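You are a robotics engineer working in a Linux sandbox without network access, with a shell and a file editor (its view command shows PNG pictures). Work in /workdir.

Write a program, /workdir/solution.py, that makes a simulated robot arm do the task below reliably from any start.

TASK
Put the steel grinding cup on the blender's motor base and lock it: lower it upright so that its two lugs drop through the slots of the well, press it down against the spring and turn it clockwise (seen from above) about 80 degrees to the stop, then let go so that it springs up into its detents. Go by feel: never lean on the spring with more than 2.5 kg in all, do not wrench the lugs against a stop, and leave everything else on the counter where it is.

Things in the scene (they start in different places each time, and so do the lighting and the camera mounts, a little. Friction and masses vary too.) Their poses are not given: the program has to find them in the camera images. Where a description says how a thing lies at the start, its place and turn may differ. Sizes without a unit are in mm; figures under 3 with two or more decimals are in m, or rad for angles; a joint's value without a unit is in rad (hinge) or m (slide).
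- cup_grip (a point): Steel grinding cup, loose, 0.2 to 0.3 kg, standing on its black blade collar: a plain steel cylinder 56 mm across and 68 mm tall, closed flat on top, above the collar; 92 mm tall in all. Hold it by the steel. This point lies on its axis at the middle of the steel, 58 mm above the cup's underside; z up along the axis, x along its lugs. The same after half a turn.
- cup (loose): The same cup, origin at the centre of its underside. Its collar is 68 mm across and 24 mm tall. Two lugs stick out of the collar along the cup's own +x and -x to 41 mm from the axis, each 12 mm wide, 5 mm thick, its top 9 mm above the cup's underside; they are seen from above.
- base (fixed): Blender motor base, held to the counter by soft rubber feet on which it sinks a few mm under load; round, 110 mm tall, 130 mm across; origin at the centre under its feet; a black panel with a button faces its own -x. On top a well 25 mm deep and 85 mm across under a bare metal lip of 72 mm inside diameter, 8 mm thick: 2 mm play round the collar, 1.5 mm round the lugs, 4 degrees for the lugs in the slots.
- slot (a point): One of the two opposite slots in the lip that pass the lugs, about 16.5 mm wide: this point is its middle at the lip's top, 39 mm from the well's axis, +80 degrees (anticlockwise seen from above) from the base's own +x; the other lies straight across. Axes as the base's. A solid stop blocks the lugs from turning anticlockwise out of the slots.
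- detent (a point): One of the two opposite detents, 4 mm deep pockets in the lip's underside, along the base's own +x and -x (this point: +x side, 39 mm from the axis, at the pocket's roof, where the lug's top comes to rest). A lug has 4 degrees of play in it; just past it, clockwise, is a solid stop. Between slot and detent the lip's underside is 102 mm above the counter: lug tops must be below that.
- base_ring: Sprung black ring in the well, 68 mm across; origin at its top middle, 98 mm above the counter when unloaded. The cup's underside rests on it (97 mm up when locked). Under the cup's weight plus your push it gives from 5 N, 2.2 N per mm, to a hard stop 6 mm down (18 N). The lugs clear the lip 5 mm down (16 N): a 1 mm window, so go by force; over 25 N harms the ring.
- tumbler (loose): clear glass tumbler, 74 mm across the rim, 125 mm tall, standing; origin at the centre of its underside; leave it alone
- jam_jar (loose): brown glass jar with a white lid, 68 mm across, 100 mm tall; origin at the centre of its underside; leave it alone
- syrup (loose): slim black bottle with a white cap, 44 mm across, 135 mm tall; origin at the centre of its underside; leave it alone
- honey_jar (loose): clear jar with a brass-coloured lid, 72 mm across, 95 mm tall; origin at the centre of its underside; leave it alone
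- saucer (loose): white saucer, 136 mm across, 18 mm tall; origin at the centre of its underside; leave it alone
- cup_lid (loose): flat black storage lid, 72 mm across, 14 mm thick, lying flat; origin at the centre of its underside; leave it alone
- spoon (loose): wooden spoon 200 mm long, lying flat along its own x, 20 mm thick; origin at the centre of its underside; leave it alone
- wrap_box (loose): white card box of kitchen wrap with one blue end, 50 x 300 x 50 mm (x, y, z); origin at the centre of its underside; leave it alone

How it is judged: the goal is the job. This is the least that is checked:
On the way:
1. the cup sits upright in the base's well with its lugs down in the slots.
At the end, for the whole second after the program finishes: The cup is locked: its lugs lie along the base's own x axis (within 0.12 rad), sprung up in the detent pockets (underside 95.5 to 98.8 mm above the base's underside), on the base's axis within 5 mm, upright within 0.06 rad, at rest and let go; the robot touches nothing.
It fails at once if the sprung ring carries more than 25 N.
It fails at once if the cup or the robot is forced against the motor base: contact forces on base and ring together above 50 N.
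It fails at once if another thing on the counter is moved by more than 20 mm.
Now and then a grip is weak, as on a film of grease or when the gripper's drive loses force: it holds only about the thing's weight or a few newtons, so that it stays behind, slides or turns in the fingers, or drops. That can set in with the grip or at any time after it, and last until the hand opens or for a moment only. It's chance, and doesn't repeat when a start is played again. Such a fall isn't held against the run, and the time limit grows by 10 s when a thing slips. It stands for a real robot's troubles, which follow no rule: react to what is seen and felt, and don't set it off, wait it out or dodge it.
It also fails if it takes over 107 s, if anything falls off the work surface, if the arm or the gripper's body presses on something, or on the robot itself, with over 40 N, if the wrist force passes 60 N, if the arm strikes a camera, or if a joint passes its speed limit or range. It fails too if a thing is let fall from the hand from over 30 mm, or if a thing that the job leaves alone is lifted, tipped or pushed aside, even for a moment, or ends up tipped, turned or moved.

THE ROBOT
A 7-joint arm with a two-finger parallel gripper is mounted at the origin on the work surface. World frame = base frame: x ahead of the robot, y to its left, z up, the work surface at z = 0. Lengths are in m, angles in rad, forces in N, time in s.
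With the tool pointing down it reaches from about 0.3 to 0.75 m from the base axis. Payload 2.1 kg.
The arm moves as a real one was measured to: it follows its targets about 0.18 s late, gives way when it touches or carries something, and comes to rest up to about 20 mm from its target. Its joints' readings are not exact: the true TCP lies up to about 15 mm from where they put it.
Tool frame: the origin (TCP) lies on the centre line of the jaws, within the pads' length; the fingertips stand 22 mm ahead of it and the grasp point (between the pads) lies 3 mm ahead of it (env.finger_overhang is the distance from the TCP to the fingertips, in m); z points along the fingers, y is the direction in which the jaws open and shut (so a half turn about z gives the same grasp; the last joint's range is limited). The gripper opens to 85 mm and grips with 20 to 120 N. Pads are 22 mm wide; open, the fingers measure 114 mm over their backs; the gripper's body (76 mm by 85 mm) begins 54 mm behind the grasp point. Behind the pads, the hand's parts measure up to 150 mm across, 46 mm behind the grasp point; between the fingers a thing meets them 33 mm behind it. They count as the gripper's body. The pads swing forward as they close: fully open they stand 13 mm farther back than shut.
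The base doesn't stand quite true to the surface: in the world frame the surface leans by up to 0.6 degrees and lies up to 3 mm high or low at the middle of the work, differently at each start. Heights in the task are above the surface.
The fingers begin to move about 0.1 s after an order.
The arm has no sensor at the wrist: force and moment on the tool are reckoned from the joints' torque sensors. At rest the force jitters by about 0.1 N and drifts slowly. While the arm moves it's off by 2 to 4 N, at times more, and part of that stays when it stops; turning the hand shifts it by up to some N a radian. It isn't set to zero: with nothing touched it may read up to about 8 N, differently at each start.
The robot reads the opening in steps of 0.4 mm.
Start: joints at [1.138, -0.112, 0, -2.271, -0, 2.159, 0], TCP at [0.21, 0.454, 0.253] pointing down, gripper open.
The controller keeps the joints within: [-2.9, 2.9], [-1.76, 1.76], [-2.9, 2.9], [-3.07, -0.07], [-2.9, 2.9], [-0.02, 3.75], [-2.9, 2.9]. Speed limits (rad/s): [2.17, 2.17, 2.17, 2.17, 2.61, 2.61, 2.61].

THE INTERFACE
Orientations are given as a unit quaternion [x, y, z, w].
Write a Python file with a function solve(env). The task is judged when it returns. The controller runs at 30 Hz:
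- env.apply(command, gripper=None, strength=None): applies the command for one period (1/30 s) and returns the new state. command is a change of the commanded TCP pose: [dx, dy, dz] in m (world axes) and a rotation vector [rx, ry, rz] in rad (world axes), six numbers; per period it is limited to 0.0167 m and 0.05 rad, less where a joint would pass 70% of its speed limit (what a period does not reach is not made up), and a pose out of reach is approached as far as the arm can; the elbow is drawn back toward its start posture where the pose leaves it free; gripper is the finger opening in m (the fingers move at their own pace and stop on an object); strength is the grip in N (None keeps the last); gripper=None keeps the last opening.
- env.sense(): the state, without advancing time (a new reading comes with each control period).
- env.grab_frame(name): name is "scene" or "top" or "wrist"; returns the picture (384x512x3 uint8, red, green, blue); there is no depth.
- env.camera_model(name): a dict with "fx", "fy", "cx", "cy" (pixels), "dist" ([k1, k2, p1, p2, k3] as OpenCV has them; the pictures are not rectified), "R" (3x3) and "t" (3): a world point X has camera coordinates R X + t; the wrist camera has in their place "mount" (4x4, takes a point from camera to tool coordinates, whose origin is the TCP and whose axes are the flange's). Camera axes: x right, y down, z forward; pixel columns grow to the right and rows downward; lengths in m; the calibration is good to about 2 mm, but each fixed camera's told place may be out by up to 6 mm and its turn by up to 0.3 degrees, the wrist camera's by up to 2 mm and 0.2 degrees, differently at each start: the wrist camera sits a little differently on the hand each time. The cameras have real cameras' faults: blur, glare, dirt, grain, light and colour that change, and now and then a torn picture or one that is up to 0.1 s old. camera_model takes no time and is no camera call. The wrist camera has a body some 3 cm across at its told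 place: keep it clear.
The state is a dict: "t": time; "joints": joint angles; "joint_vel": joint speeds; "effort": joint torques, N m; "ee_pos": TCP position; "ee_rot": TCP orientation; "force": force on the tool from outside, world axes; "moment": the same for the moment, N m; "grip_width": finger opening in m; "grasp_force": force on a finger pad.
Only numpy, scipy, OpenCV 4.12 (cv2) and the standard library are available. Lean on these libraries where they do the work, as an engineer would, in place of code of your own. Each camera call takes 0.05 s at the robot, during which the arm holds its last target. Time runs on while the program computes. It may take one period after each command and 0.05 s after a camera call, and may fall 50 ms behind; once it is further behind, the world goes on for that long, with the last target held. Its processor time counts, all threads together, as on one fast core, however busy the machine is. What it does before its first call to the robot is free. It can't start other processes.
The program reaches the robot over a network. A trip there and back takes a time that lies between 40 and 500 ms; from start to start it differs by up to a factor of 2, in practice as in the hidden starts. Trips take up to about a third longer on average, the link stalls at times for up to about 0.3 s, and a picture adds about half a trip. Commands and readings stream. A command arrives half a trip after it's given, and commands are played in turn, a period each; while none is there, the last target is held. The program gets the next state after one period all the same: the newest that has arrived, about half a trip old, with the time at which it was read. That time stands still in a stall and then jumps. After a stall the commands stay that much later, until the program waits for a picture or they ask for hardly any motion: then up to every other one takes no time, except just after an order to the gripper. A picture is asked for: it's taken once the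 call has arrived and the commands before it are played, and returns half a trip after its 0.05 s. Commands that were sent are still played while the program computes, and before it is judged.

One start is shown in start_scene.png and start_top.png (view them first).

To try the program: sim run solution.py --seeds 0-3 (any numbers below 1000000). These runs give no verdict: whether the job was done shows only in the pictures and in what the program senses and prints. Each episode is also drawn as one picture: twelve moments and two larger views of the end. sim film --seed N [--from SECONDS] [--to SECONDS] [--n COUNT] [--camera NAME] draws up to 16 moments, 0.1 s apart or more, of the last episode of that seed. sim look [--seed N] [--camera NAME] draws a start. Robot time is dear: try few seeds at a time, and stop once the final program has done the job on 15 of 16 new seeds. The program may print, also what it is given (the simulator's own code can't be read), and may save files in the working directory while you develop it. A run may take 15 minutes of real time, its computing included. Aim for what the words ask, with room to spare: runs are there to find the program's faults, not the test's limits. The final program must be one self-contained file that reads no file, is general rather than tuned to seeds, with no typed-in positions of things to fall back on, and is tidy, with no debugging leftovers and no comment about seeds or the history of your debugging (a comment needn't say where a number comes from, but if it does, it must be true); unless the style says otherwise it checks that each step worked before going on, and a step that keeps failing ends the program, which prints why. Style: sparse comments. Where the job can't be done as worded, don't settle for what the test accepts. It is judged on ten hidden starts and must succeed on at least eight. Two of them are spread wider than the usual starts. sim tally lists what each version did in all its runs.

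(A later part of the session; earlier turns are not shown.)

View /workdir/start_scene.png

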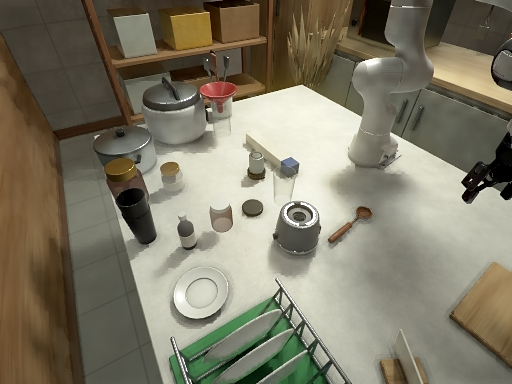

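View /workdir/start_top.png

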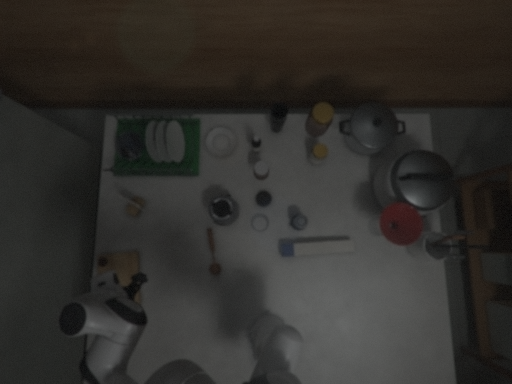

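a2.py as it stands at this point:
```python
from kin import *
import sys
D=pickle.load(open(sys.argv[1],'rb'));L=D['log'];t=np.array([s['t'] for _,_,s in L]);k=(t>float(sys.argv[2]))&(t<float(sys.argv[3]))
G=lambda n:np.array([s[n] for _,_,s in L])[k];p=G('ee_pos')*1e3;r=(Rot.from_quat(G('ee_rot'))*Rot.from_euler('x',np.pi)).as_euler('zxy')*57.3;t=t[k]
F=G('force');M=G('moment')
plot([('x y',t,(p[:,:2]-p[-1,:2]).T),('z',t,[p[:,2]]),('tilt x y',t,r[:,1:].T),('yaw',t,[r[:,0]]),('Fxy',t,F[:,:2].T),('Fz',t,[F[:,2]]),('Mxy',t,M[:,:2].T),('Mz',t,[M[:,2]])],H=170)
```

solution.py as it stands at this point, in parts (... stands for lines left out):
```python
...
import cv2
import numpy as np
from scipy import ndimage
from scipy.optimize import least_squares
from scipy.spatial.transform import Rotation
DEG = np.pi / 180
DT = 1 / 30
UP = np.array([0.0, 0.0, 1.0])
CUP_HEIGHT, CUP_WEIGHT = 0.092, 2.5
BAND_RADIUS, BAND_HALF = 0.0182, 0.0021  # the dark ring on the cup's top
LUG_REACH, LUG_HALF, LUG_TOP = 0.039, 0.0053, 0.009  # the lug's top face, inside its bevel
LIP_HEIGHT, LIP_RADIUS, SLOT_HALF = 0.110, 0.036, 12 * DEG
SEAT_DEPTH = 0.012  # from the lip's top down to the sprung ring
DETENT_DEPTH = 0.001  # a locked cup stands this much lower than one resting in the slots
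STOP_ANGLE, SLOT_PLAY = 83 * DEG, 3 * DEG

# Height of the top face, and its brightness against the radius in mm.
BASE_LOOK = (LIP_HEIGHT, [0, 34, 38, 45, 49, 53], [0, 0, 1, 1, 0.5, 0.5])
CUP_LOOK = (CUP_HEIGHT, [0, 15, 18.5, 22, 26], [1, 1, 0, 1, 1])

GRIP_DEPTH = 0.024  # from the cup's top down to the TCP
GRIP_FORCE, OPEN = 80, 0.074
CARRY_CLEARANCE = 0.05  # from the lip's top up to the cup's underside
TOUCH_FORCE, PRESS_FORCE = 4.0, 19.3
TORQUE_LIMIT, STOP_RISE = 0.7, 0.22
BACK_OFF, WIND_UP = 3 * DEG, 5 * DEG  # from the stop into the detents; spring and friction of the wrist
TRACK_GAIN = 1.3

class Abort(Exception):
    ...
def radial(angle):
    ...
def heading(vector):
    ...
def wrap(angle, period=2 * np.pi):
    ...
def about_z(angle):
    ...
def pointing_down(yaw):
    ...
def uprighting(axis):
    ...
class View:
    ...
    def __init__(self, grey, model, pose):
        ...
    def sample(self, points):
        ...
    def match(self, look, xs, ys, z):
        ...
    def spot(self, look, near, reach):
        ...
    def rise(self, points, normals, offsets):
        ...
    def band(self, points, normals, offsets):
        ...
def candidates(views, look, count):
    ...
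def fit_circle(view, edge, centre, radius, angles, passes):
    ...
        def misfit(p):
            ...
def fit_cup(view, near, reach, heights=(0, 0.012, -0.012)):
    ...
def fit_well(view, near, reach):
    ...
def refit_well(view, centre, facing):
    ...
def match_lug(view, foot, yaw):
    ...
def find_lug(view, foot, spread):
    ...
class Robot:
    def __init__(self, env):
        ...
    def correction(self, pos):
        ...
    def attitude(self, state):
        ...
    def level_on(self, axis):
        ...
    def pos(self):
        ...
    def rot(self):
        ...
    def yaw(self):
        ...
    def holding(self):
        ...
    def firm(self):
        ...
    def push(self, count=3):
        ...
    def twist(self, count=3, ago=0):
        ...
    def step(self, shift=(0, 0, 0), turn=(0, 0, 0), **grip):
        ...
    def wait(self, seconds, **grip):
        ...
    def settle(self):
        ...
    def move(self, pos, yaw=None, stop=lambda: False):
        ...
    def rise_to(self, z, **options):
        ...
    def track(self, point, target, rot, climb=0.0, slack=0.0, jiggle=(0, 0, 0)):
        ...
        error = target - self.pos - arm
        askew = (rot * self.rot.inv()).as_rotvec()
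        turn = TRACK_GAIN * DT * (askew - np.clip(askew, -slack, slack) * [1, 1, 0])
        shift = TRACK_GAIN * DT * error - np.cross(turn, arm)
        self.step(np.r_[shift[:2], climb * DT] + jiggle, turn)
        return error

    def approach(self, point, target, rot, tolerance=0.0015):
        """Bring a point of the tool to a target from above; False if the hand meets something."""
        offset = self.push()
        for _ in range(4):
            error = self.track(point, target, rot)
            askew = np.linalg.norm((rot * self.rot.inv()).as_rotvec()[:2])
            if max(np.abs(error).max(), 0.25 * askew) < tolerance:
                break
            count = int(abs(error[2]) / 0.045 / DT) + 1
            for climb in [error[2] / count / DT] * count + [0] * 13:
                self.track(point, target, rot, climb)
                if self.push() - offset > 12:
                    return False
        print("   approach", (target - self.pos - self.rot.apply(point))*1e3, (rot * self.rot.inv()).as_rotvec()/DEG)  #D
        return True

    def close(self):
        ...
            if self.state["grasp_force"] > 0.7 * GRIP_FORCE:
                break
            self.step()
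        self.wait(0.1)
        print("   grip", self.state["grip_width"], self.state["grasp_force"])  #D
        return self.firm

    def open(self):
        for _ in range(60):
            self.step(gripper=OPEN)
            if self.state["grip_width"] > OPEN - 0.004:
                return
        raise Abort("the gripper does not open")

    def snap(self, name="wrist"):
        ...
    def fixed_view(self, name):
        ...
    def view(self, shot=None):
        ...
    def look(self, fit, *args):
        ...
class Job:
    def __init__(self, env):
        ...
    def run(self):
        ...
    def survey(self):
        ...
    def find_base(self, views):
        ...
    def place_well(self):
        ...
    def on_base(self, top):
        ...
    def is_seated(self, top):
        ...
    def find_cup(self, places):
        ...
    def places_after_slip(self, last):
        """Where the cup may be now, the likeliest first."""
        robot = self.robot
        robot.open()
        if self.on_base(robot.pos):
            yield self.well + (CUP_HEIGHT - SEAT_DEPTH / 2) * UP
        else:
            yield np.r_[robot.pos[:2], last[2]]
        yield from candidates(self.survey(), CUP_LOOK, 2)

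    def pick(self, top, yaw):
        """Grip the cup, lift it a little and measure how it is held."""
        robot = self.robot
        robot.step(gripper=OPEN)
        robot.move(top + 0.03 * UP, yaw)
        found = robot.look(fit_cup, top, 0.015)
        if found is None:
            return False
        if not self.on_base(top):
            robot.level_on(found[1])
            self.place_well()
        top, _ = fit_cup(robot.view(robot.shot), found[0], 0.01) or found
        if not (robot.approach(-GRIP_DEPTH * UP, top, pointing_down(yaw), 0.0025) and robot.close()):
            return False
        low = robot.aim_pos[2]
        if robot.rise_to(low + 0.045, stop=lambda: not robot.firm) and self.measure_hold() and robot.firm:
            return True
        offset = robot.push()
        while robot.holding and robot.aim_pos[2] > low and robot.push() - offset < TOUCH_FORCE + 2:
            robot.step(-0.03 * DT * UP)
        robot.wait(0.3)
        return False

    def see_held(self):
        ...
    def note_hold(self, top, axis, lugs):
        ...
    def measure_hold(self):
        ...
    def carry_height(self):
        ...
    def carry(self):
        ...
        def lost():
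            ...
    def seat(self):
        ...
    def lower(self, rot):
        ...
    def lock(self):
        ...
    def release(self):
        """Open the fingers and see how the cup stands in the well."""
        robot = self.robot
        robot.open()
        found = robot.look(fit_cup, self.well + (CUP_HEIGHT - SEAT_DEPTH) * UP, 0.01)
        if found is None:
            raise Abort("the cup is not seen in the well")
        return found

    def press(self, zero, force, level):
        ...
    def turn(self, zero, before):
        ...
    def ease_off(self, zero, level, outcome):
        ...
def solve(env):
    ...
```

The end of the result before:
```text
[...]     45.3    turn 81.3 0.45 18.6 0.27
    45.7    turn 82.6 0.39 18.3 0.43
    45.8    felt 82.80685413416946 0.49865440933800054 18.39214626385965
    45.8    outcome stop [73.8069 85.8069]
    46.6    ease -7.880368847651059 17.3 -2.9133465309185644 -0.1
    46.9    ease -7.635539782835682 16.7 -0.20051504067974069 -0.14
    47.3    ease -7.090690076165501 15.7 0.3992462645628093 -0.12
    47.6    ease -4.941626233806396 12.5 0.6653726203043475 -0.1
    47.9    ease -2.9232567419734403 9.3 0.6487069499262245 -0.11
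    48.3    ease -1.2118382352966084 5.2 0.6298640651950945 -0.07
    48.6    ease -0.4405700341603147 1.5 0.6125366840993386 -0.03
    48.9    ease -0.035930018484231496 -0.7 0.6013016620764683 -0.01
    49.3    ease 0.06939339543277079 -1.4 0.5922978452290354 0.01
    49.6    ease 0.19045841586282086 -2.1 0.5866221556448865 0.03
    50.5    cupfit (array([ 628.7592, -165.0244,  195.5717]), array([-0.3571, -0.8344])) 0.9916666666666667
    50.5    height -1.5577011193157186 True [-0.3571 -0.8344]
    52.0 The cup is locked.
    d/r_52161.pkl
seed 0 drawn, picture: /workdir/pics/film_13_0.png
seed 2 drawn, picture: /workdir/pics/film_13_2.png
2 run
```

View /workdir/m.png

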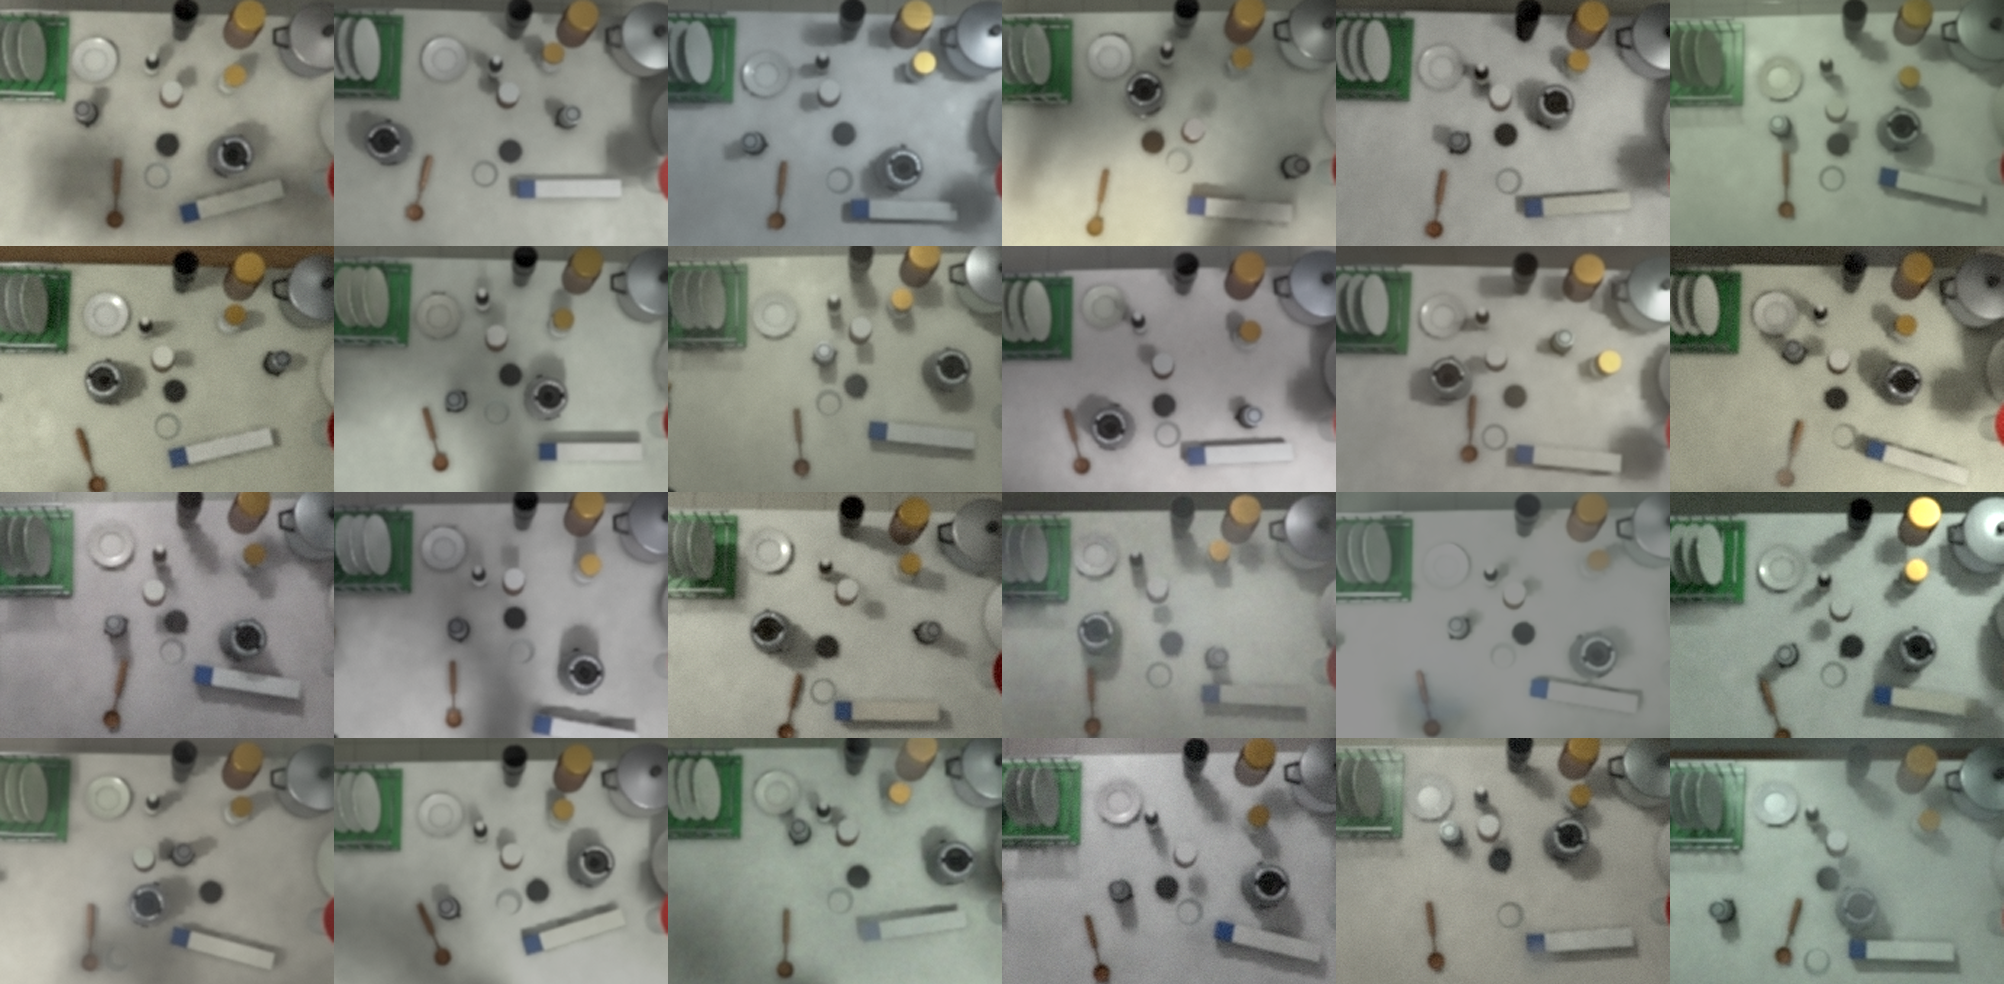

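```bash
cd /workdir; python3 - <<'E'
exec(open('ed.py').read())
rep("GRIP_FORCE, OPEN = 80, 0.074","GRIP_FORCE = 80\nWIDE, NARROW = 0.080, 0.066  # narrow keeps the knuckles clear of things next to the cup")
between("    def open(self)","    def snap(",'''    def open(self, width):
        for _ in range(60):
            self.step(gripper=width)
            if self.state["grip_width"] > width - 0.004:
                return
        raise Abort("the gripper does not open")

''')
rep('''        robot.open()
        if self.on_base''','''        robot.open(NARROW)
        if self.on_base''')
rep('''        robot.open()
        found''','''        robot.open(WIDE)
        found''')
rep("robot.step(gripper=OPEN)","robot.step(gripper=WIDE)")
rep('''        if not (robot.approach(-GRIP_DEPTH * UP, top, pointing_down(yaw), 0.0025) and robot.close()):
            return False
''','''        if not robot.approach(-0.002 * UP, top, pointing_down(yaw), 0.008):
            return False
        robot.step(gripper=NARROW)
        if not (robot.approach(-GRIP_DEPTH * UP, top, pointing_down(yaw)) and robot.close()):
            return False
''')
rep("tolerance=0.0015","tolerance=0.0022")
save()
E
cat > go.sh <<'E'
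cat solution.py $2 rec.py > t.py; sim run t.py --seeds $1 > o.txt; cat o.txt >> all.txt
grep -E "seed|peaks|cup |Giving|Error|line|outcome|height|pressed|felt|seated|refit|grip |lean|pkl|None" o.txt | grep -v drawn | cut -c1-150
awk '/^seed/{print $1,$2} /lower/{l=$0} /seated/{print l}' o.txt
E
bash go.sh 107,116,118,120
```

```text
seed 107: ran (54.0 s, 0.38 s of it while the program computed)
  peaks (forces smoothed over 0.04 s; joint_speed as a share of its limit): {'wrist_N': 17.77, 'joint_speed': 0.54}
    13.6    lean [0.8105 0.7798 0.    ]
    16.8    grip 0.054740000000000004 84.45158243179321
    23.8    refit [ 0.1081 -0.1655  0.    ] 0.9782608695652174
    31.2    seated [ 0.8181 -0.4347 80.4859]
    32.1    lean [ 1.3128  1.3578 -0.0007]
    35.1    grip 0.054740000000000004 84.03764963150024
    39.2    pressed 7.28601468505885 19.602812274300156
    47.1    felt 81.2080969116093 -0.5184795063142336 18.61530496771613
    47.1    outcome stop [72.2081 84.2081]
    51.2    height -0.7249165989563766 True [0.6179 0.0581]
    52.6 The cup is locked.
    d/r_25569.pkl
seed 116: ran (49.43 s, 0.43 s of it while the program computed)
  peaks (forces smoothed over 0.04 s; joint_speed as a share of its limit): {'wrist_N': 16.83, 'joint_speed': 0.46}
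    13.4    lean [0.6738 1.4371 0.    ]
    16.7    grip 0.054740000000000004 84.99504804611206
    22.1    refit [0.1361 0.4098 0.    ] 1.0
    26.3    seated [ 0.241   0.4457 78.9784]
    27.3    lean [ 0.3978  1.1261 -0.0016]
    30.4    grip 0.054740000000000004 83.72669577598572
    34.2    pressed 8.476030175376486 19.722646414400682
    42.7    felt 80.12529225482534 0.4413858104066961 18.489337606346684
    42.7    outcome stop [71.1253 83.1253]
    46.5    height -1.1360339460622926 True [-0.4462 -0.0025]
    48.0 The cup is locked.
    d/r_53233.pkl
seed 118: ran (67.91 s, 0.38 s of it while the program computed)
  peaks (forces smoothed over 0.04 s; joint_speed as a share of its limit): {'wrist_N': 22.91, 'joint_speed': 0.47}
    17.9    lean [0.5522 1.2038 0.    ]
    21.2    grip 0.054740000000000004 84.7342300415039
    28.1    refit [-0.327  -0.1227  0.    ] 0.9130434782608695
    32.9    seated [-0.0642  0.3757 79.7206]
    34.0    lean [1.6334 1.4377 0.0102]
    37.0    grip 0.054740000000000004 83.03036212921143
    40.5    pressed 7.794709144035627 19.728057934320553
    43.8    felt 16.239031320628072 0.7444242084004697 18.215587368386267
    43.8    outcome blocked [ 7.239 19.239]
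    47.1    height -5.0243993124123865 False [ 0.4449 -0.4139]
    47.1 The cup is not locked yet (blocked): gripping it again.
    49.7    grip 0.054740000000000004 83.51248383522034
    53.9    pressed 8.388424095991166 20.837845980210542
    61.1    felt 70.4701535327298 0.5172786039897492 21.286667755233943
    61.1    outcome stop [71.7092 89.7092]
    65.0    height -1.056312913389812 True [ 0.4291 -1.2452]
    66.4 The cup is locked.
    d/r_25798.pkl
seed 120: ran (56.65 s, 0.47 s of it while the program computed)
  peaks (forces smoothed over 0.04 s; joint_speed as a share of its limit): {'wrist_N': 17.91, 'joint_speed': 0.55}
    14.9    lean [1.4067 0.7046 0.    ]
    18.2    grip 0.054740000000000004 84.54449415206909
    25.1    refit [0.4354 0.0712 0.    ] 1.0
    32.7    seated [ 0.2106  0.0458 81.7134]
    33.8    lean [ 3.5919  1.8492 -0.0006]
    36.6    grip 0.054740000000000004 84.01214361190796
    41.2    pressed 8.416132480088823 19.741366801663002
    48.8    felt 80.48940949735108 0.3313294132155248 20.42412195887053
    48.8    outcome stop [71.4894 83.4894]
    53.5    height -0.29419214840284424 True [-0.2023 -2.0595]
    55.2 The cup is locked.
    d/r_39498.pkl
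seed 107:
    30.7    lower [-0.3715 -0.0799 -9.4154] [ 0.2507  0.4572 -0.0001] 1.0 3.0 0.0
seed 116:
    26.0    lower [  0.1626  -0.1542 -12.7161] [-0.3692  0.0005  0.0803] 1.9 0.2 0.0
seed 118:
    32.5    lower [  0.0103   0.1473 -11.434 ] [-0.367  -0.0969  0.2062] 0.8 0.0 0.0
seed 120:
    32.4    lower [-0.1824  0.03   -9.4161] [0.1192 0.3032 0.088 ] 1.5 3.0 0.0
seed 107
seed 116
seed 118
seed 120
```

```bash
cd /workdir; awk '/^seed 107: ran/,/pkl/' o.txt | grep -E "lower|turn|felt|ease|approach" | cut -c1-120;  awk '/^seed 118: ran/,/pkl/' o.txt | grep -vE "lower|hold" | cut -c1-140; awk '/^seed 120: ran/,/pkl/' o.txt | grep -E "cupfit|lower|turn|appr"| cut -c1-140; python3 a2.py d/r_25798.pkl 36 66
```

View /workdir/m.png

```text
    15.0    approach [-0.1668 -0.0844 -2.2782] [-0.0795 -0.3283 -0.0182]
    16.1    approach [1.0233 0.496  0.3298] [ 0.0648 -0.0661  0.028 ]
    23.4    approach [ 5.8885 -0.8903 -0.1845] [ 0.0709 -1.1232  0.1338]
    24.0    lower [-3.0142  0.9669 22.4293] [ 0.1859  0.6609 -0.0345] 0.2 0.0 0.0
    24.4    lower [-2.6396  1.5833 22.3126] [0.1918 0.6205 0.0312] 0.0 0.0 0.0
    24.7    lower [-1.7454  0.3179 19.2325] [0.1874 0.5928 0.0113] -0.2 0.0 0.0
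    25.0    lower [-0.7057 -0.0007 15.2302] [0.1796 0.6102 0.0144] 0.1 0.0 0.0
    25.4    lower [ 0.251   0.0959 11.9482] [0.1793 0.6145 0.0479] 0.1 0.0 0.0
    25.7    lower [ 1.0354 -0.3895  8.5337] [0.1784 0.6268 0.0501] 0.0 0.0 0.0
    26.0    lower [ 1.6532 -0.5681  5.5367] [0.182  0.6578 0.0178] -0.2 0.4 0.0
    26.4    lower [ 1.7562 -0.2572  5.2362] [0.2007 0.6594 0.0456] -0.0 0.7 0.0
    26.7    lower [ 1.6849 -0.4989  5.2207] [0.2167 0.6566 0.0416] 0.1 1.0 0.0
    27.0    lower [ 1.6818 -0.4675  5.2058] [0.2314 0.6544 0.0076] 0.1 1.4 0.0
    27.4    lower [ 1.7646 -0.1761  5.2113] [0.2435 0.6513 0.0368] -0.1 1.7 0.0
    27.7    lower [ 1.6823 -0.4996  5.2035] [0.2556 0.6488 0.0297] -0.1 2.0 0.0
    28.0    lower [ 1.6867 -0.4894  5.2047] [ 0.2641  0.6463 -0.0074] -0.1 2.4 0.0
    28.4    lower [ 1.7573 -0.199   5.2011] [0.2733 0.6458 0.0248] -0.0 2.7 0.0
    28.7    lower [ 1.468  -0.4143  4.9498] [0.2871 0.6623 0.012 ] 0.0 3.0 0.0
    29.0    lower [ 1.2247 -0.1021  4.4657] [ 0.2901  0.652  -0.0168] 0.0 3.0 0.0
    29.4    lower [0.1181 0.0998 1.8554] [0.2801 0.5767 0.0125] 0.2 3.0 0.0
    29.7    lower [-1.0881  0.1988 -0.7726] [0.2683 0.5006 0.0034] 0.8 3.0 0.0
    30.0    lower [-1.4947  0.3772 -3.3558] [ 0.2567  0.4516 -0.0143] 0.9 3.0 0.0
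    30.4    lower [-0.8791  0.4158 -6.4136] [0.2539 0.4569 0.0144] 1.0 3.0 0.0
    30.7    lower [-0.3715 -0.0799 -9.4154] [ 0.2507  0.4572 -0.0001] 1.0 3.0 0.0
    34.5    approach [-2.6278  1.0364  1.7212] [-0.3334  0.0653 -0.9381]
    39.5    turn -0.0 -0.09 20.1 0.01
    39.9    turn 0.7 -0.08 19.9 0.19
    40.3    turn 2.0 -0.08 20.0 0.14
    40.7    turn 3.4 -0.09 20.9 0.09
    41.1    turn 4.8 -0.09 20.6 0.1
    41.5    turn 6.2 -0.09 20.6 0.05
    41.9    turn 8.5 -0.1 20.8 0.04
    42.3    turn 16.7 -0.1 20.1 -0.27
    42.7    turn 25.2 0.07 19.4 -0.41
    43.1    turn 33.9 0.22 19.1 -0.43
    43.5    turn 42.6 0.21 19.6 -0.49
    43.9    turn 51.1 0.21 19.4 -0.6
    44.3    turn 59.9 0.2 19.0 -0.73
    44.7    turn 68.0 0.19 19.4 -0.8
    45.1    turn 74.5 0.19 18.9 -0.7
    45.5    turn 76.1 0.2 18.2 -0.7
    45.9    turn 77.5 0.2 18.3 -0.63
    46.3    turn 78.9 0.19 18.1 -0.65
    46.7    turn 80.3 0.2 18.4 -0.83
    47.1    turn 81.2 0.19 18.6 -0.52
    47.1    felt 81.2080969116093 -0.5184795063142336 18.61530496771613
    47.9    ease -7.096123424722683 19.5 -1.690444717231845 -0.48
    48.2    ease -7.036693156429075 19.4 -0.3414968257086262 -0.53
    48.6    ease -5.278457679350257 15.3 0.08318617278151866 -0.43
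    48.9    ease -3.68661800267403 10.4 0.18905353476005188 -0.38
    49.2    ease -1.7331428364894819 7.8 0.1946848053695585 -0.55
    49.6    ease 0.024517412838431785 4.9 0.2082314835128993 -0.55
    49.9    ease 0.7160998903172067 1.1 0.2045160939816069 -0.59
    50.2    ease 1.0522351473174207 -1.0 0.22957683396076378 -0.67
seed 118: ran (67.91 s, 0.38 s of it while the program computed)
  peaks (forces smoothed over 0.04 s; joint_speed as a share of its limit): {'wrist_N': 22.91, 'joint_speed': 0.47}
  printed:
    6.5    wellfit [477.5135  43.9517 117.4756] 59.99999999999999 0.7583333333333333 0.08997964399358065
    8.7    wellfit [476.9679  46.4329 116.4656] 59.99999999999999 0.7583333333333333 0.10544401568451178
    8.7    wellfit [476.9679  46.4329 116.4656] 59.99999999999999 0.7583333333333333 0.10544401568451178
    11.9    cupfit (array([629.1204, -58.0702,  99.8593]), array([-0.8839,  0.6431])) 0.9916666666666667
    11.9    lug 34.590461112855905 12.797549450403514 0.023792727847915106
    14.3    cupfit (array([629.6173, -58.0123,  99.7549]), array([-0.9078,  1.6225])) 0.9833333333333333
    14.3    lug 38.500811679755515 96.77752659097459 0.07102370772536806
    17.9    cupfit (array([627.0724, -55.5231,  99.1025]), array([-1.1473,  0.6614])) 1.0
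    17.9    lean [0.5522 1.2038 0.    ]
    17.9    wellfit [475.1232  47.0357 116.3577] 59.99999999999999 0.8083333333333333 0.10446460507938496
    17.9    cupfit (array([626.4419, -55.1644,  99.1936]), array([-0.0999, -0.0183])) 1.0
    19.5    approach [ 0.0018 -1.1623  1.3905] [-0.4785 -0.1771  0.168 ]
    20.5    approach [ 1.3433 -0.3085  0.1757] [-0.0794 -0.0204  0.0856]
    21.2    grip 0.054740000000000004 84.7342300415039
    22.3    cupfit (array([626.3416, -54.422 , 136.7704]), array([-0.3739, -0.2237])) 0.95
    22.3    lug 40.00000000000001 -83.62108772053061 0.06424374155612401
    27.8    approach [ 2.7182  1.2492 -2.7522] [ 0.2723 -0.215   0.1164]
    28.1    cupfit (array([473.1553,  45.892 , 231.6829]), array([-0.0659,  0.8998])) 0.9833333333333333
    28.1    refit [-0.327  -0.1227  0.    ] 0.9130434782608695
    32.9    cupfit (array([474.732 ,  47.2887, 196.0784]), array([-0.4814,  0.3329])) 0.9833333333333333
    32.9    seated [-0.0642  0.3757 79.7206]
    34.0    cupfit (array([475.127 ,  47.7485, 196.0976]), array([-0.3398,  1.0526])) 0.9833333333333333
    34.0    lean [1.6334 1.4377 0.0102]
    34.0    cupfit (array([475.2945,  47.338 , 196.0558]), array([-0.015 , -0.0546])) 0.9833333333333333
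    36.3    approach [-0.0598 -0.076   0.9028] [-0.2288  0.4199 -0.1855]
    37.0    grip 0.054740000000000004 83.03036212921143
    37.0    press [0. 0. 0.] 6.1 [ 0.0542 -0.373  -0.0006]
    37.5    press [-0.0087  0.0041 -0.0093] 6.3 [ 0.054  -0.3715 -0.0037]
    38.0    press [-0.1962 -0.0858 -0.8167] 7.6 [ 0.0159 -0.2939 -0.0218]
    38.5    press [-0.048   0.0023 -3.297 ] 11.2 [-0.0194 -0.2066 -0.0206]
    39.0    press [ 0.0776  0.0477 -5.4272] 14.7 [-0.0363 -0.1336 -0.0194]
    39.5    press [ 0.1674  0.0953 -6.8068] 17.3 [-0.0375 -0.087  -0.0143]
    40.0    press [ 0.2103  0.1362 -7.5691] 18.6 [-0.0361 -0.0609 -0.0088]
    40.5    pressed 7.794709144035627 19.728057934320553
    40.8    turn 0.0 -0.01 19.9 0.03
    41.2    turn 0.8 -0.0 19.8 0.28
    41.6    turn 2.1 -0.01 19.5 0.33
    42.0    turn 3.5 -0.01 19.1 0.48
    42.3    turn 4.6 -0.01 18.6 0.53
    42.8    turn 5.8 -0.01 18.6 0.55
    43.2    turn 7.0 -0.01 18.2 0.61
    43.6    turn 11.6 0.0 17.9 0.5
    43.8    felt 16.239031320628072 0.7444242084004697 18.215587368386267
    43.8    outcome blocked [ 7.239 19.239]
    44.6    ease -7.904666312804315 19.0 -12.916115717594577 0.05
    45.0    ease -7.8762059970617635 18.0 -10.672525720049217 -0.26
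    45.2    ease -7.636538369398566 16.3 -7.245936178381911 -0.18
    45.6    ease -6.61652523734399 14.8 -2.4183385755371405 -0.14
    46.0    ease -5.237020566050077 9.2 -0.021600733670674867 -0.27
    46.3    ease -4.539574819399289 4.6 0.6843763549953044 -0.31
    47.1    cupfit (array([477.7203,  46.3159, 191.0314]), array([ 0.4449, -0.4139])) 0.9833333333333333
    47.1    height -5.0243993124123865 False [ 0.4449 -0.4139]
    47.1 The cup is not locked yet (blocked): gripping it again.
    49.0    approach [ 1.5654 -0.7406  0.4423] [ 0.1309 -0.4067 -0.0813]
    49.7    grip 0.054740000000000004 83.51248383522034
    49.7    press [0. 0. 0.] 4.7 [-0.1257  0.3764 -0.0006]
    50.1    press [ 0.005  -0.0071  0.0052] 4.8 [-0.1254  0.3761 -0.0015]
    50.6    press [-0.06   -0.0158 -0.0813] 5.2 [-0.1269  0.3867 -0.0013]
    51.1    press [-0.1363  0.061  -1.0793] 11.3 [-0.1003  0.254   0.0065]
    51.7    press [-0.2795  0.1338 -2.1969] 17.3 [-0.0622  0.0526  0.0125]
    52.2    press [-0.4459  0.2083 -3.2899] 18.9 [-0.0257 -0.1436  0.0207]
    52.6    press [-0.4748  0.2347 -3.4708] 19.6 [-0.0196 -0.1758  0.0233]
    53.1    press [-0.4951  0.2245 -3.5179] 19.9 [-0.0194 -0.1789  0.0242]
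    53.7    press [-0.4916  0.231  -3.5688] 20.3 [-0.0187 -0.177   0.0232]
    53.9    pressed 8.388424095991166 20.837845980210542
    54.3    turn 0.0 -0.03 20.8 0.01
    54.7    turn 5.4 -0.03 20.1 0.44
    55.1    turn 13.8 -0.04 21.6 0.49
    55.5    turn 22.8 -0.16 21.6 0.56
    55.9    turn 31.0 -0.2 22.1 0.48
    56.2    turn 38.6 -0.3 23.7 0.52
    56.7    turn 47.9 -0.3 23.1 0.39
    57.1    turn 55.8 -0.07 22.5 0.58
    57.5    turn 57.9 0.12 21.6 0.51
    57.9    turn 59.4 0.14 21.5 0.38
    58.3    turn 60.7 0.14 21.6 0.44
    58.7    turn 62.0 0.14 21.2 0.34
    59.1    turn 63.4 0.16 20.8 0.33
    59.4    turn 64.8 0.16 20.9 0.38
    59.9    turn 66.3 0.18 20.9 0.42
    60.3    turn 67.8 0.19 20.9 0.37
    60.6    turn 69.1 0.2 20.5 0.33
    61.1    turn 70.4 0.14 21.2 0.5
    61.1    felt 70.4701535327298 0.5172786039897492 21.286667755233943
    61.1    outcome stop [71.7092 89.7092]
    61.9    ease -8.173097951878871 20.7 -2.1573633682913353 -0.22
    62.2    ease -8.043553198503556 20.0 -0.9121029254851399 -0.36
    62.6    ease -7.096168504378025 14.9 -0.25505799379205063 -0.25
    62.9    ease -5.059095032576594 10.1 0.5011047322026008 0.07
    63.2    ease -2.6356564173466435 6.5 0.6991163684157582 0.23
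    63.5    ease -0.9271716794266582 2.3 0.6987197508193259 0.24
    63.9    ease -0.34122056197996575 -0.7 0.6955484645116008 0.17
    65.0    cupfit (array([476.1184,  46.1015, 194.9995]), array([ 0.4291, -1.2452])) 1.0
    65.0    height -1.056312913389812 True [ 0.4291 -1.2452]
    66.4 The cup is locked.
    d/r_25798.pkl
    13.3    cupfit (array([681.8796, 117.151 ,  96.7454]), array([-1.6336,  1.016 ])) 0.9916666666666667
    14.9    cupfit (array([679.865 , 119.5375,  97.0623]), array([-0.9308,  1.2681])) 1.0
    14.9    cupfit (array([679.4821, 120.065 ,  97.1601]), array([0.0175, 0.0972])) 1.0
    16.3    approach [-0.1508 -0.6231 -4.4986] [-0.7395 -0.3776  0.0767]
    17.5    approach [ 1.4344 -0.1509  0.0156] [-0.1923 -0.0863  0.1429]
    19.3    cupfit (array([680.1506, 119.9163, 134.653 ]), array([-0.2396, -0.3146])) 0.9916666666666667
    24.6    approach [ 4.9743 -5.8387 -0.2919] [-0.8425 -0.9347  0.3227]
    25.1    cupfit (array([ 573.9722, -321.4921,  230.281 ]), array([ 0.6867, -0.1502])) 1.0
    25.4    lower [-2.126   3.3173 22.9467] [ 0.1533  0.431  -0.0671] 0.1 0.0 0.0
    25.7    lower [-2.0816  3.2959 22.8631] [ 0.1507  0.4256 -0.0636] -0.0 0.0 0.0
    26.0    lower [-1.8507  1.7027 19.6961] [ 0.1431  0.4165 -0.0236] 0.1 0.0 0.0
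    26.4    lower [-0.9599  0.4689 15.7178] [0.1431 0.419  0.0086] -0.0 0.0 0.0
    26.7    lower [-0.3366 -0.2884 12.1579] [0.1454 0.4197 0.0208] 0.2 0.0 0.0
    27.0    lower [ 0.1824 -0.8602  8.8088] [0.1443 0.4118 0.0275] -0.2 0.0 0.0
    27.3    lower [ 0.6983 -1.0583  6.161 ] [0.1457 0.41   0.0308] -0.0 0.3 0.0
    27.7    lower [ 1.1633 -0.9685  3.8215] [0.1626 0.4194 0.0539] -0.1 0.6 0.0
    28.0    lower [ 1.2004 -1.0069  3.8348] [0.1622 0.4118 0.055 ] -0.0 0.9 0.0
    28.4    lower [ 1.1938 -1.003   3.8302] [0.1626 0.4097 0.0545] -0.3 1.3 0.0
    28.7    lower [ 1.2193 -0.9772  3.8396] [0.1647 0.4106 0.056 ] -0.5 1.6 0.0
    29.0    lower [ 1.2183 -0.9686  3.8268] [0.1654 0.4089 0.0576] -0.4 1.9 0.0
    29.4    lower [ 1.2219 -0.9588  3.8298] [0.1658 0.4087 0.059 ] -0.7 2.3 0.0
    29.7    lower [ 1.2559 -0.9165  3.8298] [0.1666 0.4079 0.0609] -0.6 2.6 0.0
    30.0    lower [ 1.2475 -0.9131  3.832 ] [0.1674 0.4073 0.0626] -0.4 2.9 0.0
    30.4    lower [ 1.265  -0.9045  3.8488] [0.1685 0.4074 0.0646] -0.4 3.0 0.0
    30.7    lower [ 1.2808 -0.8723  3.8437] [0.1673 0.4035 0.0635] -0.6 3.0 0.0
    31.0    lower [ 0.8311 -0.5972  2.0152] [0.1564 0.3778 0.071 ] -0.6 3.0 0.0
    31.4    lower [-0.0141 -0.086  -1.5889] [0.1579 0.3766 0.0762] -0.6 3.0 0.0
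    31.7    lower [-0.1976  0.0272 -4.7576] [0.1354 0.3313 0.0807] -0.4 3.0 0.0
    31.9    lower [-0.2017  0.0361 -6.8292] [0.1297 0.3196 0.0838] -0.6 3.0 0.0
    32.4    lower [-0.1824  0.03   -9.4161] [0.1192 0.3032 0.088 ] 1.5 3.0 0.0
    32.7    cupfit (array([ 575.6159, -324.5158,  197.0516]), array([ 0.5916, -0.2451])) 1.0
    33.8    cupfit (array([ 574.4144, -322.9926,  197.2094]), array([0.0801, 2.4648])) 0.775
    33.8    cupfit (array([ 574.3652, -324.1694,  197.2738]), array([-0.0616, -0.1282])) 0.775
    35.9    approach [-1.4005  0.3083 -0.4425] [-0.0578 -0.0752 -0.3726]
    41.6    turn 0.0 -0.03 19.8 0.0
    42.0    turn 0.6 -0.04 19.8 0.23
    42.4    turn 2.0 -0.04 20.3 0.22
    42.8    turn 3.3 -0.04 20.7 0.19
    43.2    turn 4.7 -0.04 20.7 0.18
    43.6    turn 6.1 -0.05 21.1 0.16
    44.0    turn 9.0 -0.05 21.3 0.14
    44.4    turn 17.5 0.06 20.9 -0.04
    44.8    turn 26.0 0.31 20.2 0.02
    45.2    turn 35.0 0.65 18.9 0.12
    45.6    turn 43.8 1.08 18.2 0.04
    46.0    turn 52.2 0.96 17.6 0.15
    46.4    turn 61.5 0.85 19.1 0.04
    46.8    turn 69.9 0.87 19.7 0.07
    47.2    turn 75.0 0.82 20.1 0.11
    47.6    turn 76.4 0.81 20.0 0.11
    48.0    turn 78.0 0.81 20.0 0.1
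    48.4    turn 79.4 0.72 20.5 0.1
    48.8    turn 80.5 0.62 20.4 0.33
    53.5    cupfit (array([ 575.4336, -326.0038,  196.9796]), array([-0.2023, -2.0595])) 1.0
```

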